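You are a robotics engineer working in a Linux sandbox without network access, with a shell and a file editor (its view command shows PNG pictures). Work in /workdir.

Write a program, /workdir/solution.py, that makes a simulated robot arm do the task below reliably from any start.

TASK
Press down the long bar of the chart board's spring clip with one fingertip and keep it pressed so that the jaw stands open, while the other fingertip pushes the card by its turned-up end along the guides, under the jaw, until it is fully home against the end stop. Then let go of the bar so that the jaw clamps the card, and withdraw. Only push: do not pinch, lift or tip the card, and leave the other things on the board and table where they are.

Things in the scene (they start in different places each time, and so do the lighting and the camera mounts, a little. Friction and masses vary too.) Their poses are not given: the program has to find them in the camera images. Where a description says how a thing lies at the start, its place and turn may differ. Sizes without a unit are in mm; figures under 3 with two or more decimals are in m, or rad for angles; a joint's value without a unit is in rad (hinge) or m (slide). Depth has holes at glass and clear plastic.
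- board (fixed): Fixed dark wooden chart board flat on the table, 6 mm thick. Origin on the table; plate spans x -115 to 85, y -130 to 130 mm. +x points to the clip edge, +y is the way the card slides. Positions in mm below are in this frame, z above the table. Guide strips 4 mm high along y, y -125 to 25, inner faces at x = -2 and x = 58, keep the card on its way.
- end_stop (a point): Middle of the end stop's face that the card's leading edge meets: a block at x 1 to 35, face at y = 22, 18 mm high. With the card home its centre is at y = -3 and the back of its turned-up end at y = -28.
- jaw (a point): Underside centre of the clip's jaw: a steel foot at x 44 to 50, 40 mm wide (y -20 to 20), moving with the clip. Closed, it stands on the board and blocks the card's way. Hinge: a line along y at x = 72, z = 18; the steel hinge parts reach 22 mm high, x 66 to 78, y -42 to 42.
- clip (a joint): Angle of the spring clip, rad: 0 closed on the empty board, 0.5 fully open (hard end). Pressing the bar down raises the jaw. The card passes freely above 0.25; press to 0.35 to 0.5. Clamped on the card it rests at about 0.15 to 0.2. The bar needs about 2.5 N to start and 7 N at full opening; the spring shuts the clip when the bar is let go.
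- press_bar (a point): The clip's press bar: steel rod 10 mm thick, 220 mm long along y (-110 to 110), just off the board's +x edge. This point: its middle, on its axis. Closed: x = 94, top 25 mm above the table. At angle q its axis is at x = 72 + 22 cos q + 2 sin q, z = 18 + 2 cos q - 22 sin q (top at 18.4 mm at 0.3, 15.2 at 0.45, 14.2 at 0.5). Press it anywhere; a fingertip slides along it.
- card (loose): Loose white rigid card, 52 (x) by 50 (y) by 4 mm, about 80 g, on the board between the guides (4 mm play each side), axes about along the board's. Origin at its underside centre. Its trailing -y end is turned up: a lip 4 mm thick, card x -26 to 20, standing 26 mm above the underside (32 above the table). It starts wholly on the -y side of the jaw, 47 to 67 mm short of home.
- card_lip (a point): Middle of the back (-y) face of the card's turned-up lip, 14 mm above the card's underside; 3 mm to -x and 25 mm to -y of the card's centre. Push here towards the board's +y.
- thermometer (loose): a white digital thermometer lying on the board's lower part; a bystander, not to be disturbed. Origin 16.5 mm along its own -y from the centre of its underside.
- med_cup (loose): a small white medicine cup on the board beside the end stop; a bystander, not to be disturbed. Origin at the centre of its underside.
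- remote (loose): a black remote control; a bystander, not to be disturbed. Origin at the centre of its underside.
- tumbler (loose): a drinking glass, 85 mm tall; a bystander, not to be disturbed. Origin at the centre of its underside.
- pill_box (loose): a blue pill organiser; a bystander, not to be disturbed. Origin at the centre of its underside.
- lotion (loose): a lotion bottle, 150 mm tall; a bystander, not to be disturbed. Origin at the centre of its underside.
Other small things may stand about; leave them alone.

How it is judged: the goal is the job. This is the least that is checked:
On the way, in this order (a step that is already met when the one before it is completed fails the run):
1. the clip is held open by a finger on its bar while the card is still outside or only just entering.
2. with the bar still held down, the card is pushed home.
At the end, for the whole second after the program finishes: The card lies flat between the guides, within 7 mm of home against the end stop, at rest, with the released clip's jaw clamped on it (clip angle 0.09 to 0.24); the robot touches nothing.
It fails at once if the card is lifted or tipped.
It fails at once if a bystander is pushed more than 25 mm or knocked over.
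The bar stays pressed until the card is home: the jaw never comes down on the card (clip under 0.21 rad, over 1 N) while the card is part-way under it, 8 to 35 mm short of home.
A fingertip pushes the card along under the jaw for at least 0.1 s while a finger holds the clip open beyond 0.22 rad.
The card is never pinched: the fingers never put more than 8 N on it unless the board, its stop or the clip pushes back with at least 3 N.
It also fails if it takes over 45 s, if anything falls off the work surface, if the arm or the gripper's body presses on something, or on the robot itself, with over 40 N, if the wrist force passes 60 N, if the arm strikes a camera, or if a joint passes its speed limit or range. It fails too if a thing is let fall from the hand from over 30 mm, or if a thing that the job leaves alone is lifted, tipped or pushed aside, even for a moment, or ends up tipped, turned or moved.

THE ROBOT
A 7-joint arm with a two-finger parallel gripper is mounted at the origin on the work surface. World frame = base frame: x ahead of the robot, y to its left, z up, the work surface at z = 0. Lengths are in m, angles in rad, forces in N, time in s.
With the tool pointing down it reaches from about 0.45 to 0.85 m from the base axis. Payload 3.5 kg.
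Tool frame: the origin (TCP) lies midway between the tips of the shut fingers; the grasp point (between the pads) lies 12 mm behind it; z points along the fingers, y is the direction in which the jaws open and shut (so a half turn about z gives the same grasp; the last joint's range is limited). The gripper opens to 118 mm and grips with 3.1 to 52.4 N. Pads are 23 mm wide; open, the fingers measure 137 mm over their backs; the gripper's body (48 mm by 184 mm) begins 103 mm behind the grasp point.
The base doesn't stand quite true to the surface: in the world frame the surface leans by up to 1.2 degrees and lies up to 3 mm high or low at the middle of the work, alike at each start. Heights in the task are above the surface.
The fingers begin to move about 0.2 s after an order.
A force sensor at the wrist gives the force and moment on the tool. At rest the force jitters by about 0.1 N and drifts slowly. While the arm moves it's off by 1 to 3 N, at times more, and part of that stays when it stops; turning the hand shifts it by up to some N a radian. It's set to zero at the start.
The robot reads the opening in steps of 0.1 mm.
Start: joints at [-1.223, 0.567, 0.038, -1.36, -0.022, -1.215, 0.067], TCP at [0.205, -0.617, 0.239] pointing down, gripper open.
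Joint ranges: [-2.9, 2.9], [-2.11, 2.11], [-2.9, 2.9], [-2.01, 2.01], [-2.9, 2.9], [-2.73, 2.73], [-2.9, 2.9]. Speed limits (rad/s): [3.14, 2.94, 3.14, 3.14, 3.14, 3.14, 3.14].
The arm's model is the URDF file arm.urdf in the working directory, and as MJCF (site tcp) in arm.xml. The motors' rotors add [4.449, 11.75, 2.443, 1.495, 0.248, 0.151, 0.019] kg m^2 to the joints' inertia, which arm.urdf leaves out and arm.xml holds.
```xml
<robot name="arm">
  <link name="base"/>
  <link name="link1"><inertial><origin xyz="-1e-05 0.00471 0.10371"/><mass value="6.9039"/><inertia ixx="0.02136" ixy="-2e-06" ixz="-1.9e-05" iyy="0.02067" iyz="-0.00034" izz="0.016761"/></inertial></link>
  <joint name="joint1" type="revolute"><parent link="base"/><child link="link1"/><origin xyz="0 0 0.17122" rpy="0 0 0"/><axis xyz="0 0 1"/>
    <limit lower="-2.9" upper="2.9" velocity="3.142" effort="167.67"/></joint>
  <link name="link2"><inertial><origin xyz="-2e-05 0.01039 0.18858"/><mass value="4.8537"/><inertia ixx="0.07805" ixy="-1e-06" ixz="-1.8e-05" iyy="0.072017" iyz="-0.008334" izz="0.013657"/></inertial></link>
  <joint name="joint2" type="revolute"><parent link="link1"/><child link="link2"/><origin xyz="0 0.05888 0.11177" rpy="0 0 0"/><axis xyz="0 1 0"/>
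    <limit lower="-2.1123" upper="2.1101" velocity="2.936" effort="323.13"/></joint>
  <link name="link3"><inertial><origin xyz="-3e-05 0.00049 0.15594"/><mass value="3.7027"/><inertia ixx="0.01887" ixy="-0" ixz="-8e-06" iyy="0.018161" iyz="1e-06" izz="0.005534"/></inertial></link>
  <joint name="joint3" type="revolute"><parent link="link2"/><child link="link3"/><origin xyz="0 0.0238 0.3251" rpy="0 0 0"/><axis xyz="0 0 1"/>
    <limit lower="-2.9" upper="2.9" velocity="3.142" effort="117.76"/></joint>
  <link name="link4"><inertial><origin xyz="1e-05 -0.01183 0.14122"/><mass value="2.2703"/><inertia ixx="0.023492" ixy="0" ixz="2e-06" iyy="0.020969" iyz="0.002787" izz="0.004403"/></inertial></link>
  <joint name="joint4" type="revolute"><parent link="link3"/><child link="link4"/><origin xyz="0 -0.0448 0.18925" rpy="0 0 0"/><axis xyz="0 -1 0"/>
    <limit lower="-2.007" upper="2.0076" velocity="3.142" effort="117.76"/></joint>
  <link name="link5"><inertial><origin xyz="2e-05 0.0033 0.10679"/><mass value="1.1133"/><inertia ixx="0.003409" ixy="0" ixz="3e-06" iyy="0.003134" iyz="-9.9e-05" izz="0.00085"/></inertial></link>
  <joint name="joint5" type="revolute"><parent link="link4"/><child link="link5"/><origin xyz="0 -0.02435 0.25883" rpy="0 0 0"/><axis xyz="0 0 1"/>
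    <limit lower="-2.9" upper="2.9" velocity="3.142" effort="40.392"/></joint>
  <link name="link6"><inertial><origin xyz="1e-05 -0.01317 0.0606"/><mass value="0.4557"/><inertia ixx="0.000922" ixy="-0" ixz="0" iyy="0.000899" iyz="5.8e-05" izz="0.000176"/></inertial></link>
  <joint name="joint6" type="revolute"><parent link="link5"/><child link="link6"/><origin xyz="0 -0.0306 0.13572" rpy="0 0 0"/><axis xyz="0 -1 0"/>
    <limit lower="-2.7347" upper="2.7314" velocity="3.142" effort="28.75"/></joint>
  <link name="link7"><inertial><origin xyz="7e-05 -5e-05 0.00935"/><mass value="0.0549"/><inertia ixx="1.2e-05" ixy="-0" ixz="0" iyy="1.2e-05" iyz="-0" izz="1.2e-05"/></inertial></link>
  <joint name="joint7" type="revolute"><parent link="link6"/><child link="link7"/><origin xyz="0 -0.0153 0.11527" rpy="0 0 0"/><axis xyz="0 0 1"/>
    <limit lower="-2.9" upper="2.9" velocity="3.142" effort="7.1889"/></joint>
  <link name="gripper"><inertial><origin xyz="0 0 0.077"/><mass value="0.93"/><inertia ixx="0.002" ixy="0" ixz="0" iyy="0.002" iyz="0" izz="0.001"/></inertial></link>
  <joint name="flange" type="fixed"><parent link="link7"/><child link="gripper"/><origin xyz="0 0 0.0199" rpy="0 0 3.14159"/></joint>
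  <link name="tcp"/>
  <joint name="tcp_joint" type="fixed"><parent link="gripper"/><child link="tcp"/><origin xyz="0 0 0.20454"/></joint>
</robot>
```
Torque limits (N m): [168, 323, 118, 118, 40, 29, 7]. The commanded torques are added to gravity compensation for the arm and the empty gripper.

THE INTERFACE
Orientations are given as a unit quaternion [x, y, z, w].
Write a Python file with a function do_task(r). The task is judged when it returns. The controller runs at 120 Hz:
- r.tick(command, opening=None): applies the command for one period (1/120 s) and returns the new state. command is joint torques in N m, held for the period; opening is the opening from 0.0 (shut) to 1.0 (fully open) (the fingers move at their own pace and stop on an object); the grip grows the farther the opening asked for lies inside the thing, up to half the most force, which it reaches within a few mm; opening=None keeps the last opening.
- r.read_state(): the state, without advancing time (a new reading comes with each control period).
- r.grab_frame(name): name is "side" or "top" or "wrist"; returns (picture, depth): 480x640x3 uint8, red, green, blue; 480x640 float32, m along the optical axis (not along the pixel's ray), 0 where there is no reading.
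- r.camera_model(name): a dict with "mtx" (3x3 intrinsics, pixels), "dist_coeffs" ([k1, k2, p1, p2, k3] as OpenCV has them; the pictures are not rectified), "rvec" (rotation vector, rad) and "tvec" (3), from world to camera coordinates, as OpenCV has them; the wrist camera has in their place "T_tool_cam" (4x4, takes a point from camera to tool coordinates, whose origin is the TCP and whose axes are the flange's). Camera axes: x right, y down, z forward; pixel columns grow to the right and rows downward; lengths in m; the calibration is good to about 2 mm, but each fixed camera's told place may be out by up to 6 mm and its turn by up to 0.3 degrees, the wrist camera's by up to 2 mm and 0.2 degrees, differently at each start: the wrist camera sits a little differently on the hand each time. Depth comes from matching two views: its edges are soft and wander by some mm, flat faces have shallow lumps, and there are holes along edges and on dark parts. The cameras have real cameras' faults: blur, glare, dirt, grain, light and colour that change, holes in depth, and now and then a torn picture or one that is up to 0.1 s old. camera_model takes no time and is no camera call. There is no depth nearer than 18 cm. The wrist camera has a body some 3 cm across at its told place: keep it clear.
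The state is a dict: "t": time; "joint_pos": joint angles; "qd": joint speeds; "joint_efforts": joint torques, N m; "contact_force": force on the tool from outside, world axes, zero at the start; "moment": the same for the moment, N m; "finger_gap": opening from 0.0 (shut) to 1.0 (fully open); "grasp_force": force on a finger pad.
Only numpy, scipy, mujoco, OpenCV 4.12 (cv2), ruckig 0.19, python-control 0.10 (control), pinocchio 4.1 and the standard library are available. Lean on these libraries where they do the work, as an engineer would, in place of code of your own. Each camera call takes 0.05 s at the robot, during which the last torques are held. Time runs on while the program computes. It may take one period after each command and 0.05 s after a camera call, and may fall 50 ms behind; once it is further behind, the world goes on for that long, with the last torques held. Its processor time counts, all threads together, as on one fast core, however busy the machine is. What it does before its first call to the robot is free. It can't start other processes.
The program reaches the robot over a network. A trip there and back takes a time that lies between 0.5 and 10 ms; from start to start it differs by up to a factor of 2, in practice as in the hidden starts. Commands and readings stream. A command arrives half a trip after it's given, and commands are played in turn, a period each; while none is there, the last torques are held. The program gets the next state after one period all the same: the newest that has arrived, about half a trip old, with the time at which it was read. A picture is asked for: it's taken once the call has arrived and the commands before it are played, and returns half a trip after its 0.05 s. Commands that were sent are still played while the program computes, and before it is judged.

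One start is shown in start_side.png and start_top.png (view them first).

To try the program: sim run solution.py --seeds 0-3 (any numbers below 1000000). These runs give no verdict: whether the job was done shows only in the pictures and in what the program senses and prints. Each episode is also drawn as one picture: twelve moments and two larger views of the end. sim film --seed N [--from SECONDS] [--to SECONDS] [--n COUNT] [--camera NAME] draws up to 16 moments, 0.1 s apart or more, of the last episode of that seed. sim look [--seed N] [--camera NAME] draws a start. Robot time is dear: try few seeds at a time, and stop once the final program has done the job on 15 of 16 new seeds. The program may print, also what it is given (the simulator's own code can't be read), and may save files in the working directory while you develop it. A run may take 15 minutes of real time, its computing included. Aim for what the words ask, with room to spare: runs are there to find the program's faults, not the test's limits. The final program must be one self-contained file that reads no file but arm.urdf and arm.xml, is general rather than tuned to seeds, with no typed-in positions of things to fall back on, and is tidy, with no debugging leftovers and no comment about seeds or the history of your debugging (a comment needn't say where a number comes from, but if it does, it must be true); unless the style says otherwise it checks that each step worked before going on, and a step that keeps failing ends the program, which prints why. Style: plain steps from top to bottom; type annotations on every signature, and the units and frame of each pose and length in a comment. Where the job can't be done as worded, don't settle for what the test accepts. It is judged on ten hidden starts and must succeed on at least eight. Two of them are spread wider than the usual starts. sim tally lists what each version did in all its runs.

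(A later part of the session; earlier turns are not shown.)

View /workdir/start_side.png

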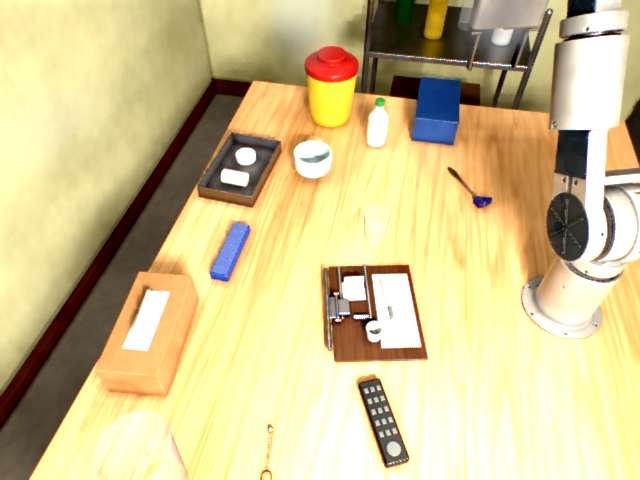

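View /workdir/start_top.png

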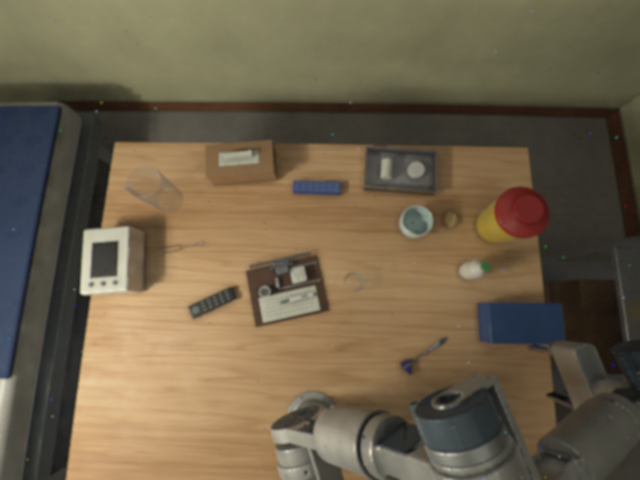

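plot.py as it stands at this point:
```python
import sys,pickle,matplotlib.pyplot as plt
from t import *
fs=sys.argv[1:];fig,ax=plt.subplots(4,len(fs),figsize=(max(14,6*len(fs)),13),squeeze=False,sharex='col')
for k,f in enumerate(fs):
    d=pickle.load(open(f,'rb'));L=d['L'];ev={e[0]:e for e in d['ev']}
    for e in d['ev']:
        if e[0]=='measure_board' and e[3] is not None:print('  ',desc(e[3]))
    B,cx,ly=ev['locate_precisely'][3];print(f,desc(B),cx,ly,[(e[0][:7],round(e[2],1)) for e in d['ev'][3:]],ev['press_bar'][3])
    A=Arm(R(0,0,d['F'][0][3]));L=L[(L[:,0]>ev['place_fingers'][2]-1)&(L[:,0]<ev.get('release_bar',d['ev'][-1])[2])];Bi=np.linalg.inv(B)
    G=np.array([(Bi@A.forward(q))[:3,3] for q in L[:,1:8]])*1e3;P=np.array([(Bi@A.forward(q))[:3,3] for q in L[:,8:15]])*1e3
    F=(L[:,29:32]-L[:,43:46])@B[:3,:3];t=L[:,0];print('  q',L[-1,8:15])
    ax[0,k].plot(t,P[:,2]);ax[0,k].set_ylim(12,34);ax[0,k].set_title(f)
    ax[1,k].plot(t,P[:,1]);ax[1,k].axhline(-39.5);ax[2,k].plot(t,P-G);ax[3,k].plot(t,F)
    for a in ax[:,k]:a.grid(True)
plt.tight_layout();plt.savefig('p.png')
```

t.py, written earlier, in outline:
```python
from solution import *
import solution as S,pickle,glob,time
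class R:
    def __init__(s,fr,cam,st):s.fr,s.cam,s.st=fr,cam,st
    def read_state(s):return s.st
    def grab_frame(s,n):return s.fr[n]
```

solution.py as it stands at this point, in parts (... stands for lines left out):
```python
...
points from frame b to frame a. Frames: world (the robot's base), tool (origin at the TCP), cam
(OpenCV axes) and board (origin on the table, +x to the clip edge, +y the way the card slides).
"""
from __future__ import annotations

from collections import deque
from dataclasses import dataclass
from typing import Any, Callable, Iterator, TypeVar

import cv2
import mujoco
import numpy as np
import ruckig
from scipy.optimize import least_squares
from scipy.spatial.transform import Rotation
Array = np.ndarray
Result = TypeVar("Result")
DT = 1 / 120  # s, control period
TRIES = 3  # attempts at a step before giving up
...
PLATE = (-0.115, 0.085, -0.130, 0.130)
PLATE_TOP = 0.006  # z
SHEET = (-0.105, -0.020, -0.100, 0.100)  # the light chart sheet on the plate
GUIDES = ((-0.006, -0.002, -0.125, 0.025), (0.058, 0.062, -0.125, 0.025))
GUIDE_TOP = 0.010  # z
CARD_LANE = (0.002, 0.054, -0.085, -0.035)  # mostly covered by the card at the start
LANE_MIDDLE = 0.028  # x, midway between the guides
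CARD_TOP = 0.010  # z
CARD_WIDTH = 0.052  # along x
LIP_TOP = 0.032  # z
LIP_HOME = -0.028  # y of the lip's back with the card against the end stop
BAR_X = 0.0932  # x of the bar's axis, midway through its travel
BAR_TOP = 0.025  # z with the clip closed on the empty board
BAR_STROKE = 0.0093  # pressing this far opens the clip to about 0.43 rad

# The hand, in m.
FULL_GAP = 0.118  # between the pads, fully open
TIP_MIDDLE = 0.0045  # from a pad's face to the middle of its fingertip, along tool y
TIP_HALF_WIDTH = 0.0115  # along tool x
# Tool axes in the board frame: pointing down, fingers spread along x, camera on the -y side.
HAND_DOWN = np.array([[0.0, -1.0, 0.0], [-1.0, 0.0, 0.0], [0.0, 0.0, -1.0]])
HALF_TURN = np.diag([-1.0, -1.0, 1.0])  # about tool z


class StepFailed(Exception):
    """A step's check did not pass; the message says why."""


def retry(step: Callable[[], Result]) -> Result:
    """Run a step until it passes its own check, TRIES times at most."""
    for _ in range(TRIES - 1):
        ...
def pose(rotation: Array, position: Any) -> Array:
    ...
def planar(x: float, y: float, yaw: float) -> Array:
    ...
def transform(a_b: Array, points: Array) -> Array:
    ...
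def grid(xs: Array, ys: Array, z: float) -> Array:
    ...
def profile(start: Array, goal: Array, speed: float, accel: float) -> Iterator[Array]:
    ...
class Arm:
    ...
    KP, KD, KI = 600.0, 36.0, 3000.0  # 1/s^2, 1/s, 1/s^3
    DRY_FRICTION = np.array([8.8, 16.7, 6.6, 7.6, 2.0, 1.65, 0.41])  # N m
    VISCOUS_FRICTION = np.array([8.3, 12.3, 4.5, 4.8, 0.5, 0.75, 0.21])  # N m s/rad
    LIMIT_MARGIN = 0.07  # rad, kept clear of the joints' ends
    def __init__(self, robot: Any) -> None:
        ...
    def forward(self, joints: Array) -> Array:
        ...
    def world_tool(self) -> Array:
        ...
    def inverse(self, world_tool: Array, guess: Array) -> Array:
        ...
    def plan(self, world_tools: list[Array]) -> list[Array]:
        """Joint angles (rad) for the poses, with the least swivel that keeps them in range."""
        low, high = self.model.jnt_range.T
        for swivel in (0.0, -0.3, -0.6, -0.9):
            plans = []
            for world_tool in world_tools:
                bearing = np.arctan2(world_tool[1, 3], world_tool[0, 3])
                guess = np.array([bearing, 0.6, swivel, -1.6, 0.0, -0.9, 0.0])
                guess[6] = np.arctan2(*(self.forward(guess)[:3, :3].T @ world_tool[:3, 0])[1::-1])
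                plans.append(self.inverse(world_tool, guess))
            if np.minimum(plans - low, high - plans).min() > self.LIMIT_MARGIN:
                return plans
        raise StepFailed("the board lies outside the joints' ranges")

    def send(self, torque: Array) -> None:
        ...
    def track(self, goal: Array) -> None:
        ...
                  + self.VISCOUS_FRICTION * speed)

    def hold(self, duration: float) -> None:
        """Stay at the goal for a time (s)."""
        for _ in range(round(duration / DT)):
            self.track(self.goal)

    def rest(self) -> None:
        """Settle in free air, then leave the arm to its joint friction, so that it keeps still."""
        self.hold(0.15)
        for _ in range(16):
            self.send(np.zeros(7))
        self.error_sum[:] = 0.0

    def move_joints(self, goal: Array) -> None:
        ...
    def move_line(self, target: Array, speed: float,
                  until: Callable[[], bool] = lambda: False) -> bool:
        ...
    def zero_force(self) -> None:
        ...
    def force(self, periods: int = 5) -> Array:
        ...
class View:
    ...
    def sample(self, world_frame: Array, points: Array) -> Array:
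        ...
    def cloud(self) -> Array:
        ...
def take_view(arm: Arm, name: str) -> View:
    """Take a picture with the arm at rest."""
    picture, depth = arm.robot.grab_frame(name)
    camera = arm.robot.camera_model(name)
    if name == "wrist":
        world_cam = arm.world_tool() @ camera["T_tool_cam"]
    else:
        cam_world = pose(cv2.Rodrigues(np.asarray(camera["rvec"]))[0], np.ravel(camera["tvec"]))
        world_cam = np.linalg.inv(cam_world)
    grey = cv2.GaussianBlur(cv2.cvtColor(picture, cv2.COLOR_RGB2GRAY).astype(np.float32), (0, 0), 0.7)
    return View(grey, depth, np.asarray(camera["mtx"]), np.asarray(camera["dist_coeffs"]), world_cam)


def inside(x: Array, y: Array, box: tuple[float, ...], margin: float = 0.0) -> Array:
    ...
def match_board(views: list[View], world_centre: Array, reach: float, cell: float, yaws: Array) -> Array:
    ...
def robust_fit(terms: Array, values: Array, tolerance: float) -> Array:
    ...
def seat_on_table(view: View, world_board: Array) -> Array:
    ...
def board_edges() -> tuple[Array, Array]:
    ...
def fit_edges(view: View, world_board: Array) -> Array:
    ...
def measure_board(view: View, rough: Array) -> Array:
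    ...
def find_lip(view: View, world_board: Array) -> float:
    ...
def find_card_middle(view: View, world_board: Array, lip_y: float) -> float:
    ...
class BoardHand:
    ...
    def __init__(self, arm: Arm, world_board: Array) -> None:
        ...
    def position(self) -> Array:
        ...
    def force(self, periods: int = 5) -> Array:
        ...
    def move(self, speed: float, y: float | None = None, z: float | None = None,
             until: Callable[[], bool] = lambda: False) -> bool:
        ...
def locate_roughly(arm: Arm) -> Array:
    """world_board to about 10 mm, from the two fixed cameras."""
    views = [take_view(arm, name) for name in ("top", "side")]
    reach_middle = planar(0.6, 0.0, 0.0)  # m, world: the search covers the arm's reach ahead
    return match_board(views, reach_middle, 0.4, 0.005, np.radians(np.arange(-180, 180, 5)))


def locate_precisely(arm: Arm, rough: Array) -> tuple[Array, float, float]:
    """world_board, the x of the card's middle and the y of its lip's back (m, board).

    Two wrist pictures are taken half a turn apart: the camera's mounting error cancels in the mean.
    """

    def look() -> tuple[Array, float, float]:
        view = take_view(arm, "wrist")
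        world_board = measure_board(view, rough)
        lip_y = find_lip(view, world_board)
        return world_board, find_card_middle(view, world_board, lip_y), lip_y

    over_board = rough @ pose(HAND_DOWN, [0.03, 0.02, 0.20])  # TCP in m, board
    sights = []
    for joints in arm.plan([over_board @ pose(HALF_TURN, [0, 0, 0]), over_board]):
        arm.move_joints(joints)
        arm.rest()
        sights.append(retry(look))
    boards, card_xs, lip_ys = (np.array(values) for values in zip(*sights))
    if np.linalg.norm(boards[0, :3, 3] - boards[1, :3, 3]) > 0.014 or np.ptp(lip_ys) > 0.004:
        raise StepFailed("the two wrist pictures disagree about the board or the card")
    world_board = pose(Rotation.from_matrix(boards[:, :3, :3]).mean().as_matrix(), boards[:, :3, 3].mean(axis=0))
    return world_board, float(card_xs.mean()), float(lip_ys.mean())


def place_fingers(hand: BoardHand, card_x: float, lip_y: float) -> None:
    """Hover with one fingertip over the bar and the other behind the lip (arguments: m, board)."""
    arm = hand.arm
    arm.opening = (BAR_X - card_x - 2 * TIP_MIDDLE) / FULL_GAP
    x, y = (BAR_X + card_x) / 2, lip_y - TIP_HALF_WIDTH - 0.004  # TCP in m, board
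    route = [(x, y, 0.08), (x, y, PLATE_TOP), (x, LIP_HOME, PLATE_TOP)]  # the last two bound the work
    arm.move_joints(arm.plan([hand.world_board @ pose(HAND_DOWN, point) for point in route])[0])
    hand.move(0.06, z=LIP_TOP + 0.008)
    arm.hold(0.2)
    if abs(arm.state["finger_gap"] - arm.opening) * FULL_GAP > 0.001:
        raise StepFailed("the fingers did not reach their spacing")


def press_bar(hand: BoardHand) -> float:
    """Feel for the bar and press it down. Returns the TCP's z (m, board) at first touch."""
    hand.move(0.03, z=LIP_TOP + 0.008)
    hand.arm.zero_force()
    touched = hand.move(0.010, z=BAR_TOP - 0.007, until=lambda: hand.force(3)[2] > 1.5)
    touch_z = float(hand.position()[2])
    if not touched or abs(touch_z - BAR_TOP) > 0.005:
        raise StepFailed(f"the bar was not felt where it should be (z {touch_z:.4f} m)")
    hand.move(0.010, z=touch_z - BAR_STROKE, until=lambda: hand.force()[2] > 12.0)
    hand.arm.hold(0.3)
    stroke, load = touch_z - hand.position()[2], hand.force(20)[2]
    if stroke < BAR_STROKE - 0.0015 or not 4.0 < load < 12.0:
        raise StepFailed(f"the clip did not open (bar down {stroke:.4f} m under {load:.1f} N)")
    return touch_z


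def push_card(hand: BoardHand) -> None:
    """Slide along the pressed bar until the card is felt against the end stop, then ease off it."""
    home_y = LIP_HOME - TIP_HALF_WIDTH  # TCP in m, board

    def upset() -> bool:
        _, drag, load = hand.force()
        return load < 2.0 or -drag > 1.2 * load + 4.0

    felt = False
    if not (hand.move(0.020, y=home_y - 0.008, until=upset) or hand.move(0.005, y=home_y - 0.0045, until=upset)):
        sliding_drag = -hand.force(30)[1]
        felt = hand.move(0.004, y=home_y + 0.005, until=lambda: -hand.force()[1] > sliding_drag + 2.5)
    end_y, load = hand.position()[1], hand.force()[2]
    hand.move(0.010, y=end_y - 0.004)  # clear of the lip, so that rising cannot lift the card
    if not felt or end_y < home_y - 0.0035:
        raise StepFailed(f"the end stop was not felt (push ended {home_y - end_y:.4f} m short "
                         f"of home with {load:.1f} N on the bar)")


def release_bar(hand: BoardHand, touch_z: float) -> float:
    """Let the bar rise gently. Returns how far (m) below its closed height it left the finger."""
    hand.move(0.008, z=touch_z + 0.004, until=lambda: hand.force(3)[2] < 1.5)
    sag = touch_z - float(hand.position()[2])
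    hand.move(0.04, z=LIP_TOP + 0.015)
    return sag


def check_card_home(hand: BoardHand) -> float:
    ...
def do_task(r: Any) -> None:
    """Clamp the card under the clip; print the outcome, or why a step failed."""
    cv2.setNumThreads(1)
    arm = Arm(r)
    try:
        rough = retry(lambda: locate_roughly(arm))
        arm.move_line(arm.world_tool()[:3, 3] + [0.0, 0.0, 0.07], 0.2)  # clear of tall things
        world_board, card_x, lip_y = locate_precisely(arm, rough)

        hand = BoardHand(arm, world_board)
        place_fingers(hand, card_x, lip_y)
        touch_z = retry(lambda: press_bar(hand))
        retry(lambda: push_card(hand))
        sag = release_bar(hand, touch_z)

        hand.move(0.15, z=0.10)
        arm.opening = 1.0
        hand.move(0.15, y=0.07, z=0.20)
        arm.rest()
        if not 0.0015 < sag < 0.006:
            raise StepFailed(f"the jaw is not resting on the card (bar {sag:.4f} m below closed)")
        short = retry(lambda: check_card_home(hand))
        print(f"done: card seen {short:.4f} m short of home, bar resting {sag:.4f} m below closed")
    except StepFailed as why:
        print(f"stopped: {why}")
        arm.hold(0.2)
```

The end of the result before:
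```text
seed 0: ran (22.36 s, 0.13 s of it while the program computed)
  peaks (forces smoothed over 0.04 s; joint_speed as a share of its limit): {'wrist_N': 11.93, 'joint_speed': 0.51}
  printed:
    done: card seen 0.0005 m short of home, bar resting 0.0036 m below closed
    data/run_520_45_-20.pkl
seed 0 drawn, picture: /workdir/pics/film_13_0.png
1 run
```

```bash
cd /workdir; python plot.py data/run_520_45_-20.pkl
```

View /workdir/p.png

View /workdir/pics/film_13_0.png

```text
   [520.67  42.12   1.64  -0.66   0.93 -22.15]
   [520.19  45.12   1.43  -0.46   0.63 -22.14]
   [520.2   45.18   1.19  -0.47   0.61 -22.14]
data/run_520_45_-20.pkl [520.43  43.62   1.53  -0.56   0.78 -22.14] 0.029875 -0.07749999999999997 [('locate_', 6.0), ('place_f', 8.1), ('press_b', 11.4), ('push_ca', 16.8), ('release', 18.5), ('measure', 21.0), ('check_c', 21.0)] 0.025629837296866
  q [ 0.03  0.66  0.   -1.79 -0.01 -0.71  1.99]
```

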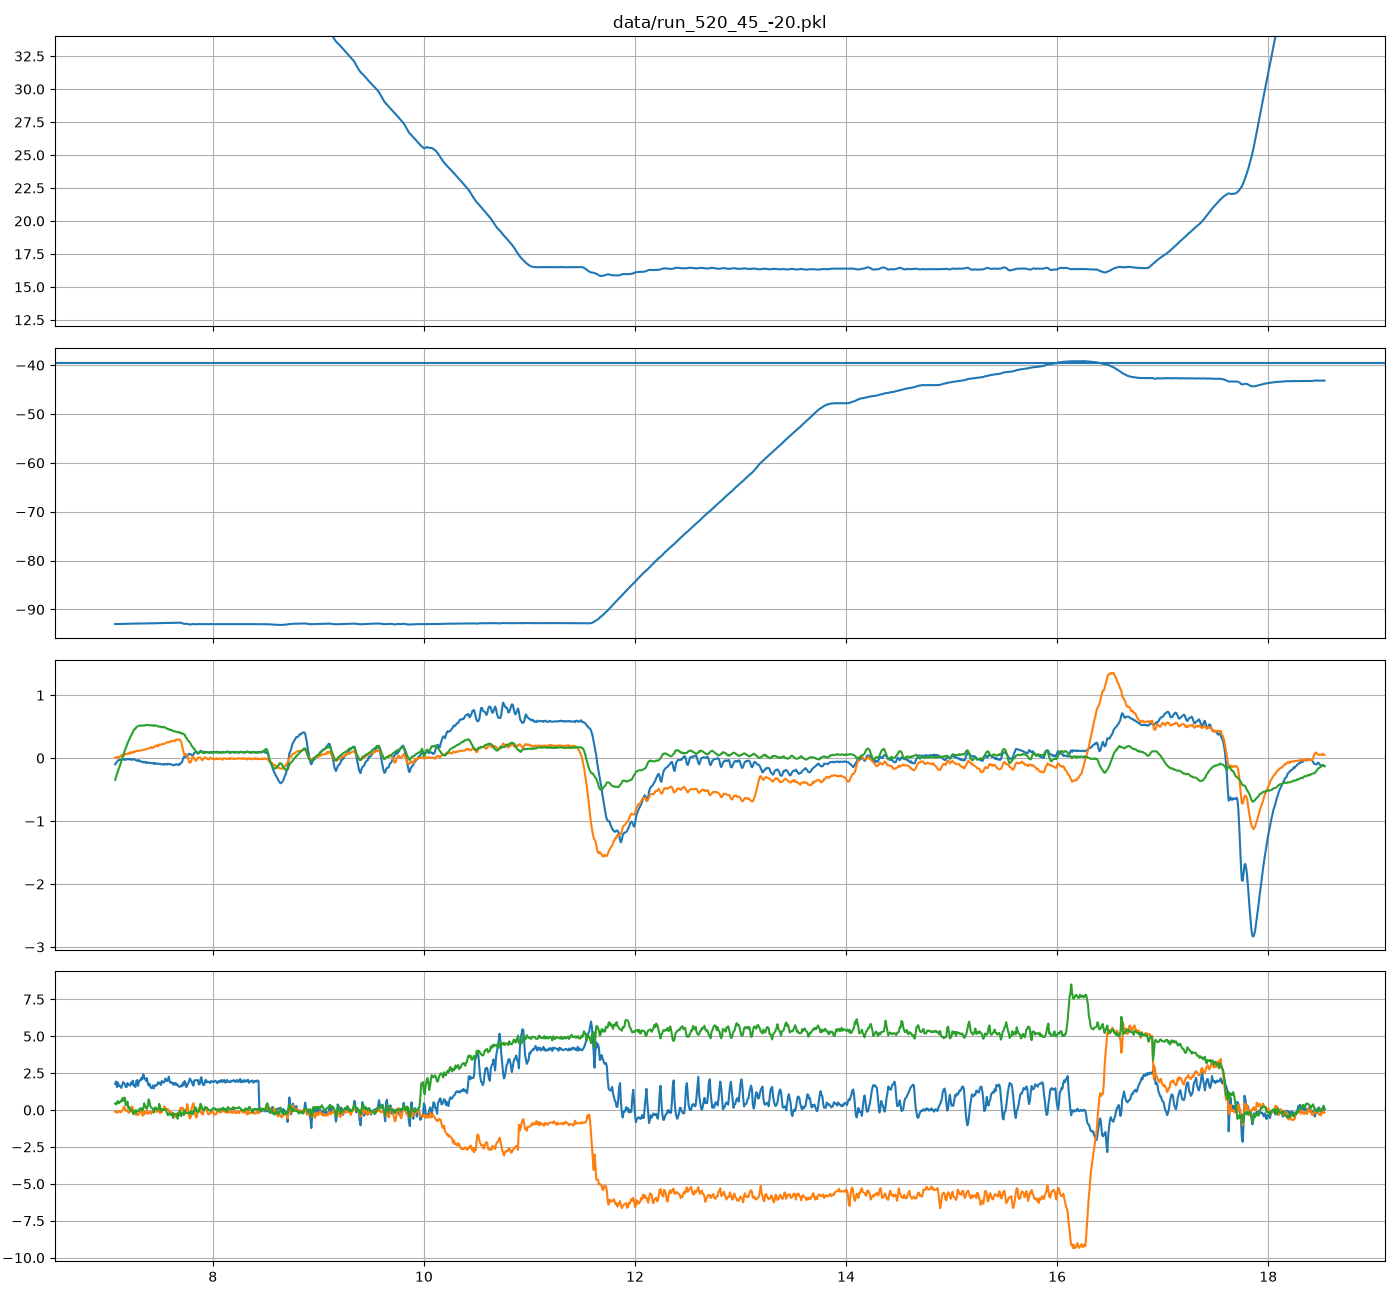

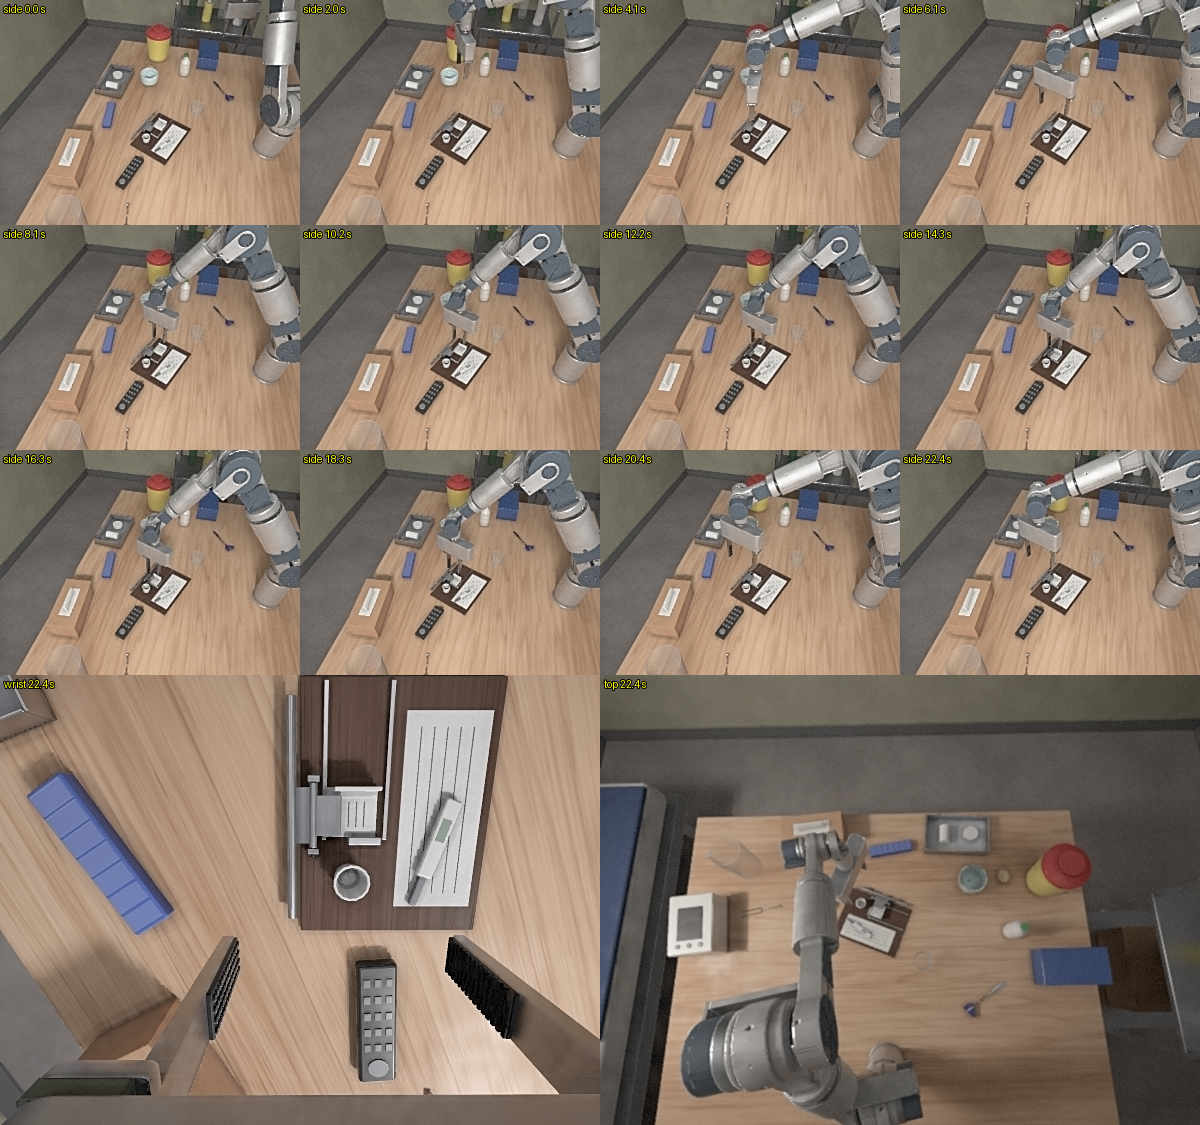

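```bash
cd /workdir; cat > mom.py <<'E'
import sys,pickle,matplotlib.pyplot as plt
from t import *
fs=sys.argv[1:];fig,ax=plt.subplots(3,len(fs),figsize=(max(14,6*len(fs)),12),squeeze=False,sharex='col')
for k,f in enumerate(fs):
    d=pickle.load(open(f,'rb'));L=d['L'];ev={e[0]:e for e in d['ev']};B=ev['locate_precisely'][3][0]
    t0=ev['press_bar'][1];z=L[(L[:,0]>t0+.1)&(L[:,0]<t0+.35)][:,29:35].mean(0)
    L=L[(L[:,0]>t0)&(L[:,0]<ev['release_bar'][2])]
    F=(L[:,29:32]-z[:3])@B[:3,:3];M=(L[:,32:35]-z[3:])@B[:3,:3]
    ax[0,k].plot(L[:,0],F);ax[1,k].plot(L[:,0],M);ax[2,k].plot(L[:,0],L[:,35]*118)
    for a in ax[:,k]:a.grid(True)
plt.tight_layout();plt.savefig('p.png')
E
python mom.py data/run_520_45_-20.pkl; sim film --seed 0 --from 10 --to 18.4 --n 12 --camera wrist
```

View /workdir/p.png

```text
picture: /workdir/pics/part_0_0.png
```

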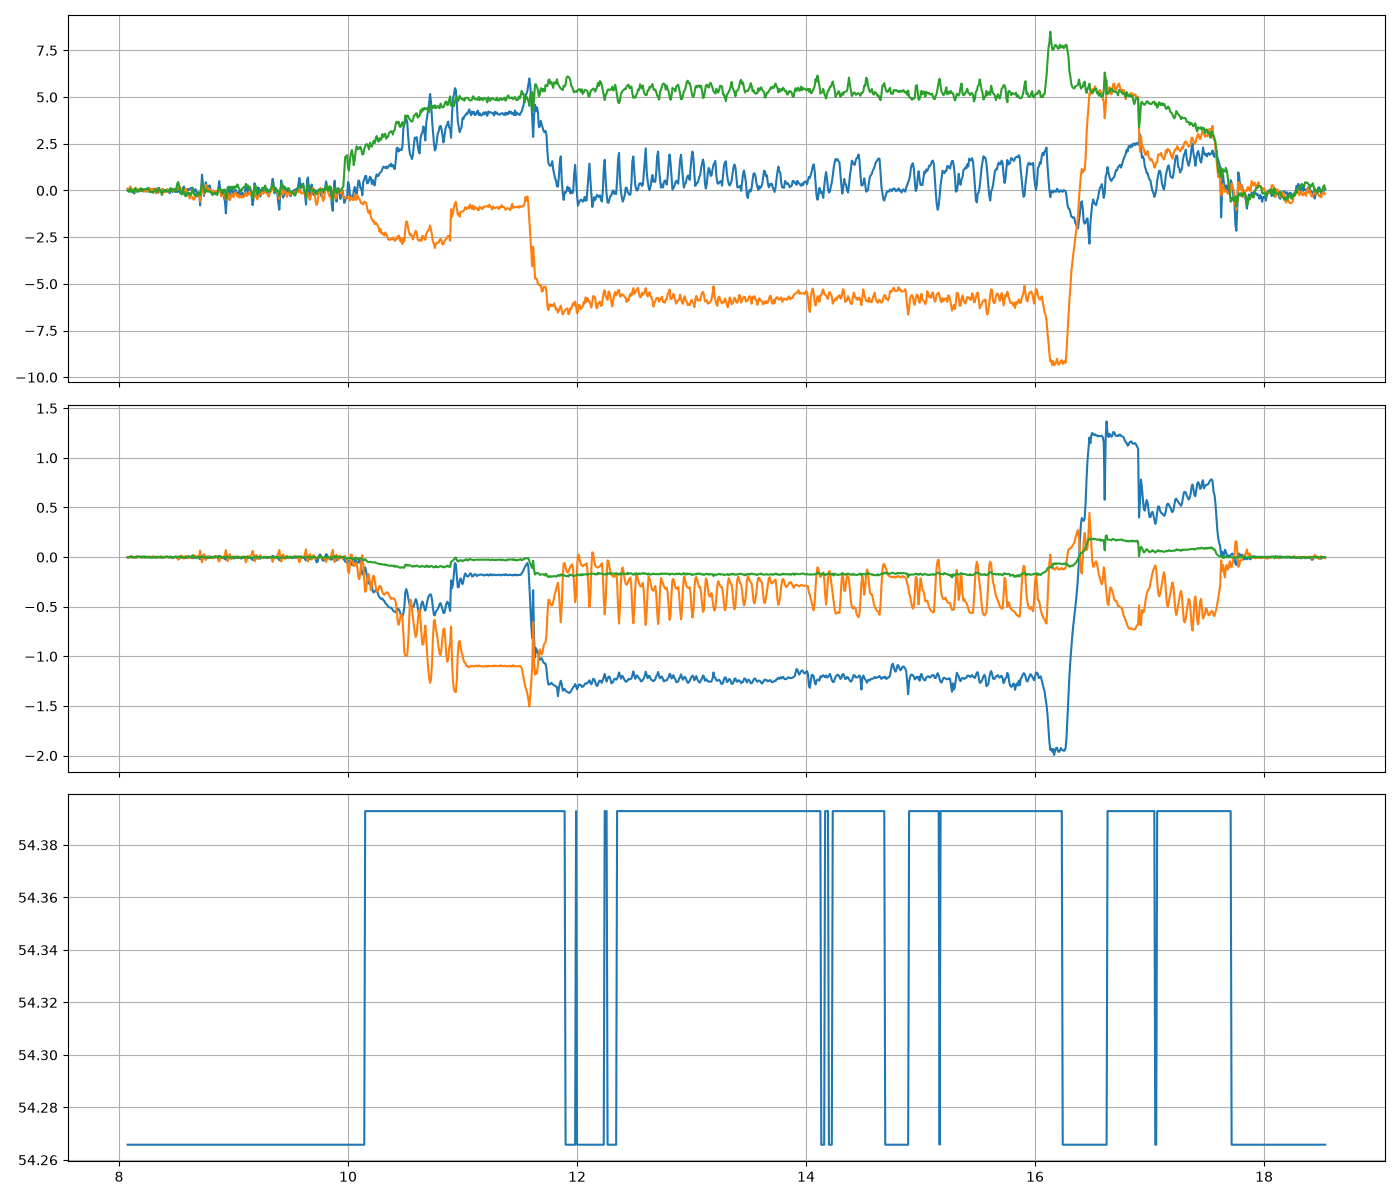

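View /workdir/pics/part_0_0.png

```bash
cd /workdir; sim run dev.py --seeds 1-4
```

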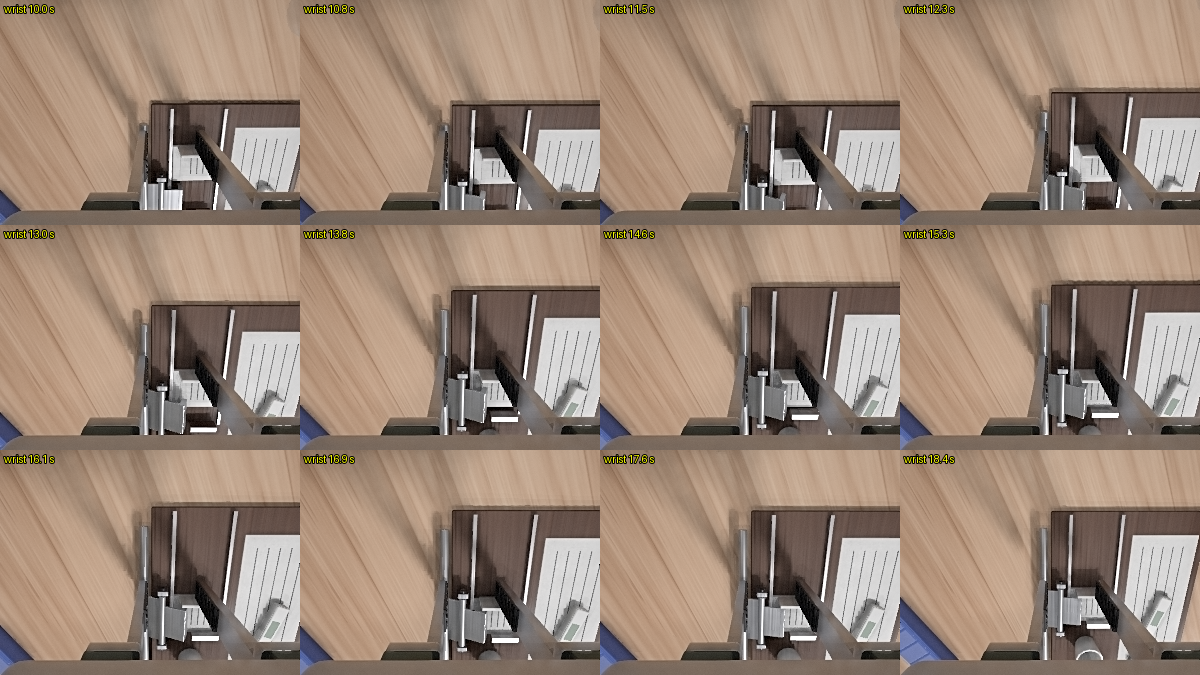

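```text
seed 1: ran (23.22 s, 0.15 s of it while the program computed)
  peaks (forces smoothed over 0.04 s; joint_speed as a share of its limit): {'wrist_N': 10.59, 'joint_speed': 0.51}
  printed:
    done: card seen -0.0000 m short of home, bar resting 0.0035 m below closed
    data/run_610_20_20.pkl
seed 2: ran (22.6 s, 0.19 s of it while the program computed)
  peaks (forces smoothed over 0.04 s; joint_speed as a share of its limit): {'wrist_N': 10.87, 'joint_speed': 0.51}
  printed:
    done: card seen -0.0000 m short of home, bar resting 0.0035 m below closed
    data/run_475_-35_-20.pkl
seed 3: ran (23.21 s, 0.15 s of it while the program computed)
  peaks (forces smoothed over 0.04 s; joint_speed as a share of its limit): {'wrist_N': 10.86, 'joint_speed': 0.51}
  printed:
    done: card seen -0.0000 m short of home, bar resting 0.0035 m below closed
    data/run_500_-110_5.pkl
seed 4: ran (22.53 s, 0.14 s of it while the program computed)
  peaks (forces smoothed over 0.04 s; joint_speed as a share of its limit): {'wrist_N': 9.93, 'joint_speed': 0.51}
  printed:
    done: card seen 0.0005 m short of home, bar resting 0.0035 m below closed
    data/run_550_-55_-20.pkl
seed 1 drawn, picture: /workdir/pics/film_17_1.png
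seed 2 drawn, picture: /workdir/pics/film_17_2.png
seed 3 drawn, picture: /workdir/pics/film_17_3.png
seed 4 drawn, picture: /workdir/pics/film_17_4.png
4 run
```

```bash
cd /workdir; python plot.py data/run_610_20_20.pkl data/run_475_-35_-20.pkl data/run_500_-110_5.pkl data/run_550_-55_-20.pkl
```

View /workdir/p.png

```text
   [611.33  15.47   1.16   0.03   0.98  20.51]
   [612.2   18.05   1.05   0.23   0.89  20.54]
   [612.35  17.89   0.92   0.22   0.9   20.53]
data/run_610_20_20.pkl [611.77  16.76   1.1    0.13   0.93  20.53] 0.0295 -0.08624999999999998 [('locate_', 6.3), ('place_f', 8.4), ('press_b', 11.8), ('push_ca', 17.6), ('release', 19.4), ('measure', 21.9), ('check_c', 21.9)] 0.02461180661284941
  q [ 0.05  0.83  0.   -1.41 -0.   -0.92  1.26]
   [464.6  -40.41   2.04  -0.55   0.71 -18.84]
   [463.11 -36.31   2.16  -0.43   0.9  -18.84]
   [462.88 -36.47   2.13  -0.44   0.89 -18.85]
data/run_475_-35_-20.pkl [463.86 -38.36   2.1   -0.49   0.81 -18.84] 0.03025 -0.08037499999999997 [('locate_', 6.0), ('place_f', 8.3), ('press_b', 11.6), ('push_ca', 17.0), ('release', 18.8), ('measure', 21.2), ('check_c', 21.2)] 0.026228879009668984
  q [ 0.08  0.68 -0.3  -1.83  0.29 -0.69  1.51]
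   [ 500.52 -107.21    3.51   -0.27    1.03    3.67]
   [ 499.64 -106.67    3.32   -0.06    0.84    3.65]
   [ 499.62 -106.7     3.18   -0.03    0.84    3.67]
data/run_500_-110_5.pkl [ 500.08 -106.94    3.42   -0.17    0.93    3.66] 0.02925 -0.08587499999999998 [('locate_', 6.3), ('place_f', 8.3), ('press_b', 11.8), ('push_ca', 17.6), ('release', 19.4), ('measure', 21.9), ('check_c', 21.9)] 0.02465837248229074
  q [-0.19  0.68  0.   -1.73 -0.01 -0.75  1.32]
   [549.27 -55.36  -0.25  -0.63   0.83 -19.18]
   [548.14 -54.83  -0.42  -0.43   0.78 -19.18]
   [548.13 -54.9   -0.49  -0.39   0.77 -19.17]
data/run_550_-55_-20.pkl [548.7  -55.1   -0.33  -0.53   0.81 -19.18] 0.030125 -0.08724999999999998 [('locate_', 6.0), ('place_f', 8.0), ('press_b', 11.1), ('push_ca', 17.0), ('release', 18.7), ('measure', 21.2), ('check_c', 21.2)] 0.027367114767543766
  q [-0.14  0.71  0.   -1.67 -0.01 -0.78  1.78]
```

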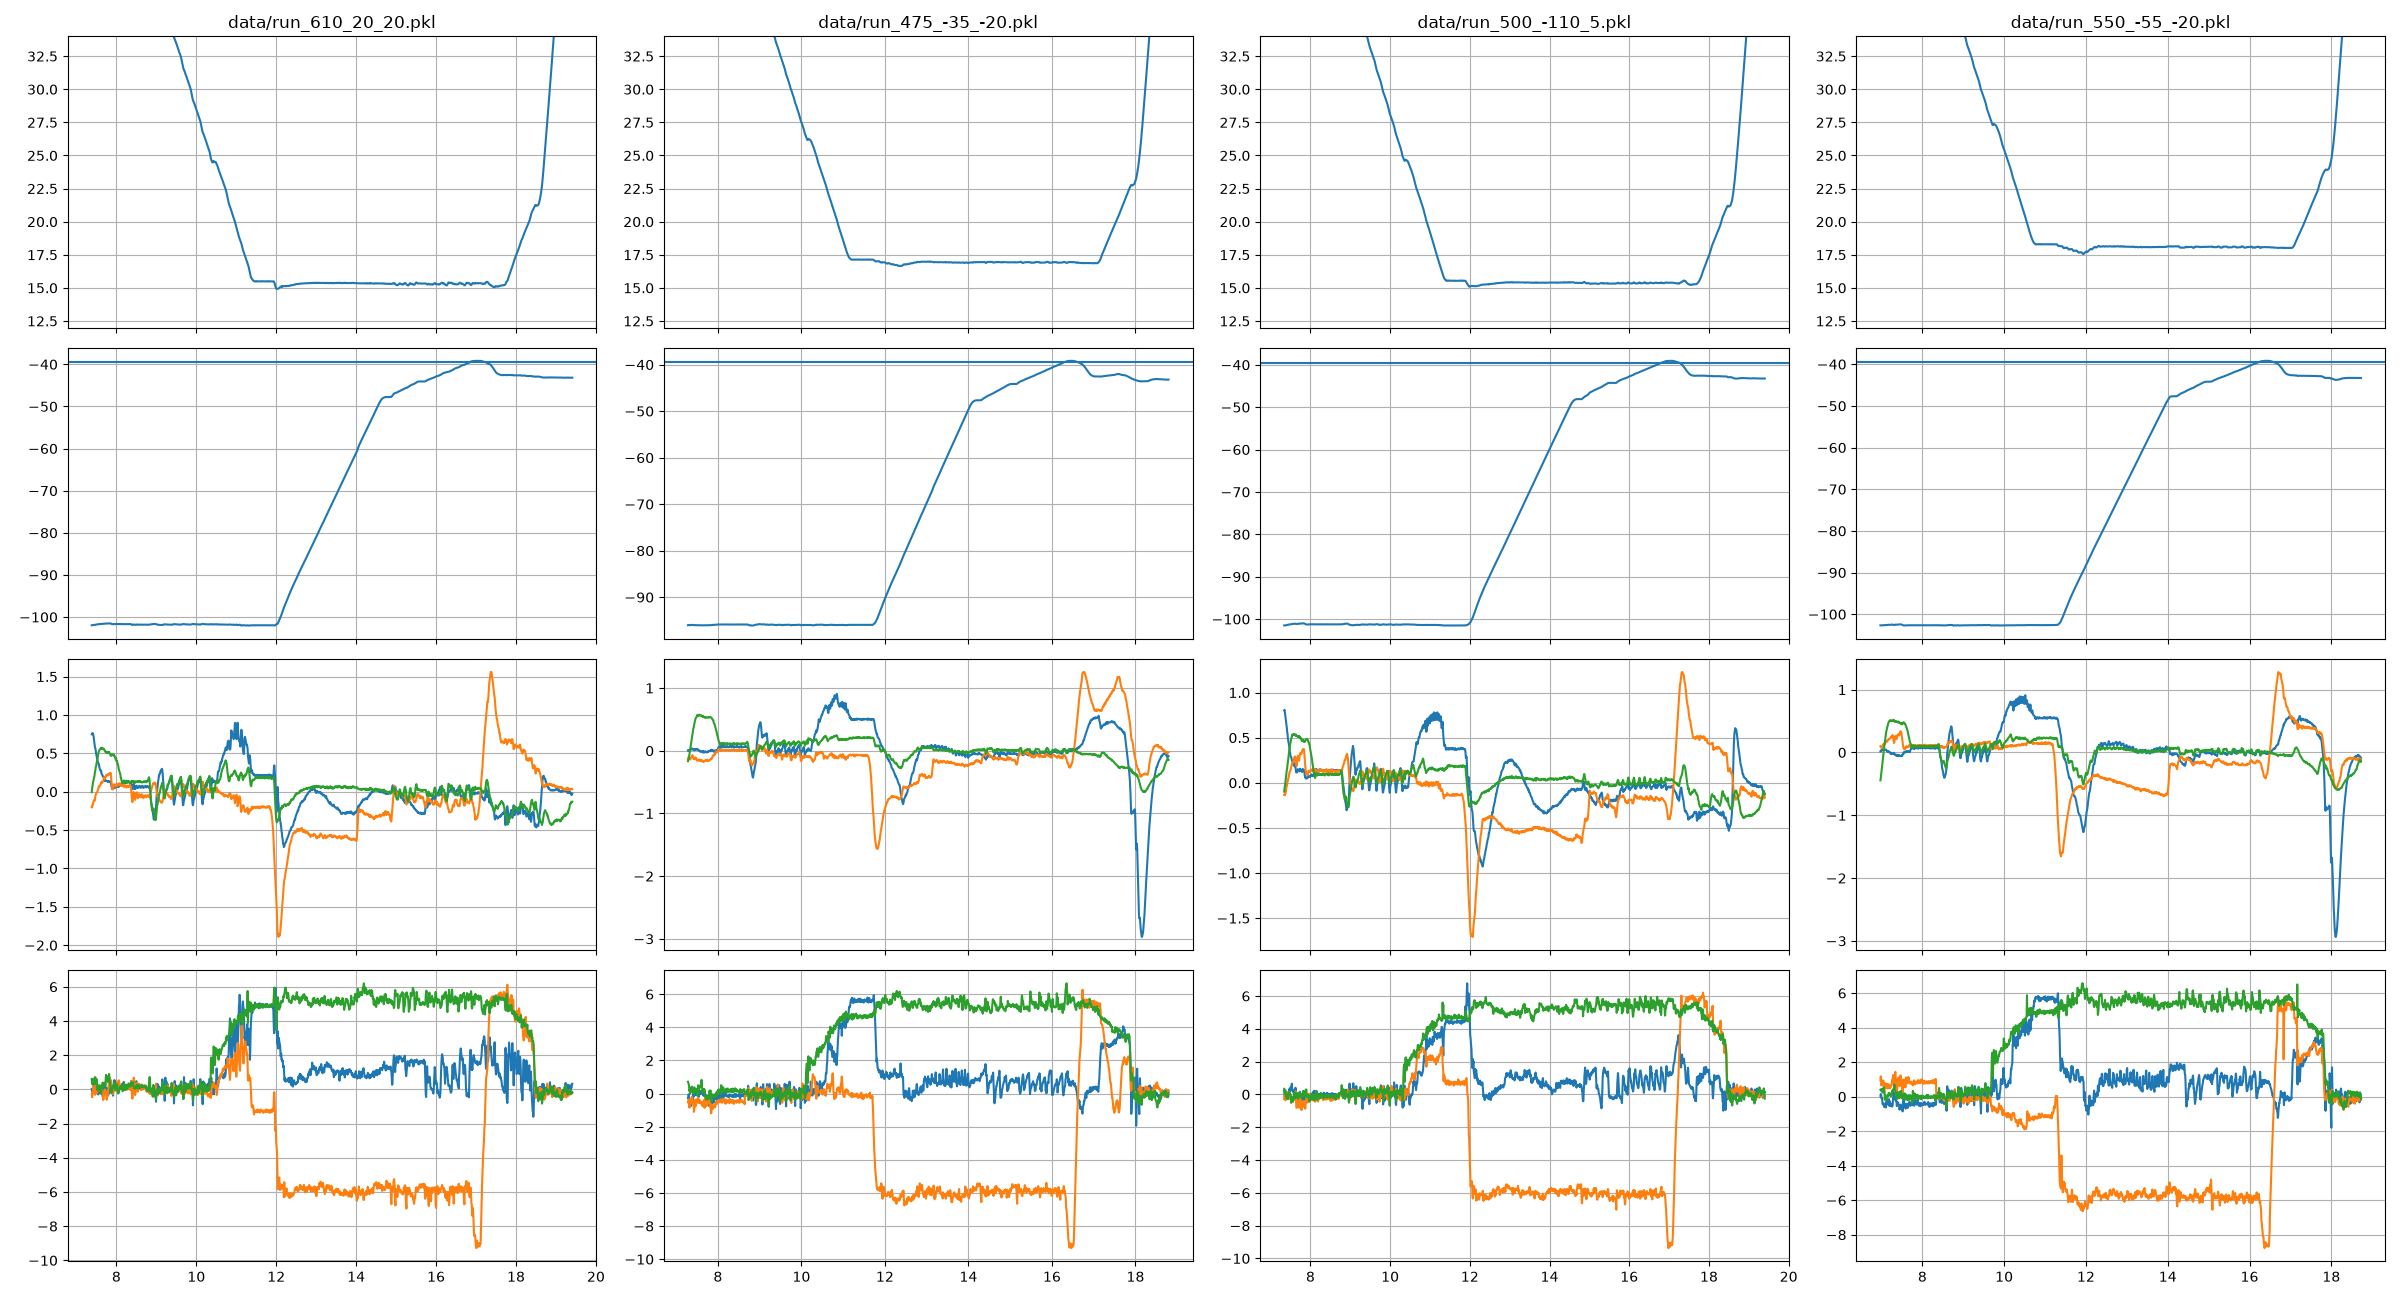

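```bash
cd /workdir; python - <<'E'
s=open('solution.py').read()
def rep(a,b):
    global s
    assert s.count(a)==1,a
    s=s.replace(a,b)
rep('''    if not touched or abs(touch_z - BAR_TOP) > 0.005:
''','''    if touched:
        hand.move(0.010, z=touch_z - 0.001)  # a real touch lasts, a jolt of the sensor does not
    if not touched or hand.force()[2] < 1.2 or abs(touch_z - BAR_TOP) > 0.005:
''')
rep("not 4.0 < load","not 3.5 < load")
rep('''    sag = touch_z - float(hand.position()[2])
''','''    sag = touch_z - float(hand.position()[2])
    hand.arm.forget_load()
''')
rep('''            self.send(np.zeros(7))
        self.error_sum[:] = 0.0
''','''            self.send(np.zeros(7))
        self.forget_load()
''')
rep('''    def rest(self)''','''    def forget_load(self) -> None:
        """Drop the torque that the integral term has built up against a load."""
        self.error_sum[:] = 0.0

    def rest(self)''')
rep('''def locate_precisely(arm: Arm, rough: Array) -> tuple[Array, float, float]:
    """world_board, the x of the card's middle and the y of its lip's back (m, board).

    Two wrist pictures are taken half a turn apart: the camera's mounting error cancels in the mean.
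''','''def locate_precisely(arm: Arm, rough: Array, spot: tuple[float, ...]) -> tuple[Array, float, float]:
    """world_board, the x of the card's middle and the y of its lip's back (m, board).

    With the TCP at `spot` (m, board), two wrist pictures are taken half a turn apart:
    the camera's mounting error cancels in the mean.
''')
rep('''pose(HAND_DOWN, [0.03, 0.02, 0.20])  # TCP in m, board''','pose(HAND_DOWN, spot)')
rep('''HALF_TURN = np.diag([-1.0, -1.0, 1.0])  # about tool z
''','''HALF_TURN = np.diag([-1.0, -1.0, 1.0])  # about tool z
# Where the TCP stands for the wrist pictures (m, board); each try takes the next place.
LOOK_SPOTS = ((0.030, 0.020, 0.200), (0.045, 0.045, 0.230), (0.020, 0.035, 0.180))
''')
rep('''        world_board, card_x, lip_y = locate_precisely(arm, rough)
''','''        spots = cycle(LOOK_SPOTS)
        world_board, card_x, lip_y = retry(lambda: locate_precisely(arm, rough, next(spots)))
''')
rep("from typing","from itertools import cycle\nfrom typing")
rep("route = [(x, y, 0.08)","route = [(x, y, 0.10)")
rep('''    world_board = pose(Rotation.from_matrix(boards[:, :3, :3]).mean().as_matrix(), boards[:, :3, 3].mean(axis=0))
    return world_board,''','''    rotation = Rotation.from_matrix(boards[:, :3, :3]).mean().as_matrix()
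    return pose(rotation, boards[:, :3, 3].mean(axis=0)),''')
rep('''    felt = False
    if not (hand.move(0.020, y=home_y - 0.008, until=upset) or hand.move(0.005, y=home_y - 0.0045, until=upset)):
''','''    felt = False
    if not (hand.move(0.020, y=home_y - 0.008, until=upset)
            or hand.move(0.005, y=home_y - 0.0045, until=upset)):
''')
rep('''    def upset() -> bool:
''','''    def upset() -> bool:
        """The finger has lost the bar, or something blocks the way."""
''')
rep('''    grey = cv2.GaussianBlur(cv2.cvtColor(picture, cv2.COLOR_RGB2GRAY).astype(np.float32), (0, 0), 0.7)
''','''    grey = cv2.cvtColor(picture, cv2.COLOR_RGB2GRAY).astype(np.float32)
    grey = cv2.GaussianBlur(grey, (0, 0), 0.7)
''')
rep('''        hand.move(0.15, z=0.10)
        arm.opening = 1.0
        hand.move(0.15, y=0.07, z=0.20)
''','''        hand.move(0.15, z=0.10)  # m, board: above everything on the board
        arm.opening = 1.0
        hand.move(0.15, y=0.07, z=0.20)  # m, board: the camera looks down on the lip
''')
rep("[0.0, 0.0, 0.07], 0.2)  # clear of tall things","[0.0, 0.0, 0.07], 0.2)  # m, world: up and clear")
rep('''                guess[6] = np.arctan2(*(self.forward(guess)[:3, :3].T @ world_tool[:3, 0])[1::-1])
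''','''                wanted_x = self.forward(guess)[:3, :3].T @ world_tool[:3, 0]  # in tool axes
                guess[6] = np.arctan2(wanted_x[1], wanted_x[0])
''')
open('solution.py','w').write(s)
E
cat > stress.py <<'E'
from t import *
import itertools,collections
q0=np.array([-1.223, 0.567, 0.038, -1.36, -0.022, -1.215, 0.067])
A=Arm(R(0,0,{'joint_pos':q0}));bad=[];zs=[];sw=collections.Counter();marg=[]
lo,hi=A.model.jnt_range.T
for x,y,yaw in itertools.product((.38,.41,.45,.55,.65,.72),(-.28,-.15,0,.15,.28),(-45,-25,0,25,45)):
    B=planar(x,y,np.radians(yaw));ob=B@pose(HAND_DOWN,LOOK_SPOTS[0])
    try:
        l=A.plan([ob@pose(HALF_TURN,[0,0,0]),ob]);w=A.plan([B@pose(HAND_DOWN,p) for p in[(.06,-.11,.1),(.06,-.11,.006),(.06,-.028,.006)]])
        e=A.inverse(B@pose(HAND_DOWN,(.06,.07,.2)),w[2]);marg.append(np.minimum(e-lo,hi-e).min())
        T=A.forward(q0);T[2,3]+=.07;s=A.inverse(T,q0)
        zs.append([min(A.forward(a+(b-a)*u)[2,3] for u in np.linspace(0,1,20)) for a,b in((s,l[0]),(l[0],l[1]),(l[1],w[0]))]);sw[w[0][2]]+=1
    except StepFailed as e:bad.append((x,y,yaw))
print(bad,np.min(zs,0),sw,min(marg))
rng=np.random.default_rng(0);res=collections.defaultdict(list)
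for f in sorted(glob.glob('data/run_*')):
    d=pickle.load(open(f,'rb'));rough=d['ev'][0][3]
    for n,(im,dp),cam,st in [x for x in d['F'] if x[0]=='wrist'][:2]:
        def go(im,dp,rough=rough):
            v=take_view(Arm(R({'wrist':(im,dp)},{'wrist':cam},st)),'wrist');B=measure_board(v,rough);y=find_lip(v,B);return np.r_[desc(B)[[0,1,5]],y*1e3,find_card_middle(v,B,y)*1e3]
        ref=go(im,dp);u=lambda a:np.clip(a,0,255).astype('u1')
        yy,xx=np.mgrid[:480,:640];blob=np.exp(-((xx-340-rng.normal()*30)**2+(yy-230-rng.normal()*60)**2)/2/50**2)[...,None]
        for k,a in dict(dark=(u(im*.2+rng.normal(0,4,im.shape)),dp),bright=(u(im*1.6),dp),blur=(cv2.GaussianBlur(im,(0,0),2),dp),glare=(u(im+90*blob),dp),dirt=(u(im*(1-.7*blob)),dp),rough=(im,dp,rough@planar(.015,-.015,.04))).items():
            try:res[k].append(abs(go(*a)-ref))
            except StepFailed as e:print(f,k,e)
for k,v in res.items():print(k,np.max(v,0))
E
python stress.py
```

```text
[(0.38, -0.28, 45), (0.38, -0.15, -45), (0.38, -0.15, 45), (0.38, 0, -45), (0.38, 0, -25), (0.38, 0, 45), (0.38, 0.15, -45), (0.38, 0.15, -25), (0.38, 0.28, -45), (0.38, 0.28, -25), (0.41, 0, -45), (0.41, 0, -25), (0.41, 0.15, -45), (0.41, 0.15, -25), (0.41, 0.28, -45), (0.45, 0, -45), (0.45, 0.15, -45), (0.72, -0.28, 45)] [0.2 0.2 0.1] Counter({np.float64(0.0): 100, np.float64(-0.6): 13, np.float64(-0.3): 13, np.float64(-0.9): 6}) 0.0069204976683083785
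data/run_550_-55_-20.pkl glare nothing in the pictures looks like the board (match 0.33)
dark [0.04 0.08 0.03 0.25 0.25]
bright [0.07 0.18 0.07 0.25 0.5 ]
blur [0.12 0.29 0.12 0.75 0.5 ]
glare [0.03 0.03 0.01 0.   0.  ]
dirt [0.01 0.02 0.01 0.25 0.  ]
rough [0.03 0.05 0.02 0.   0.  ]
```

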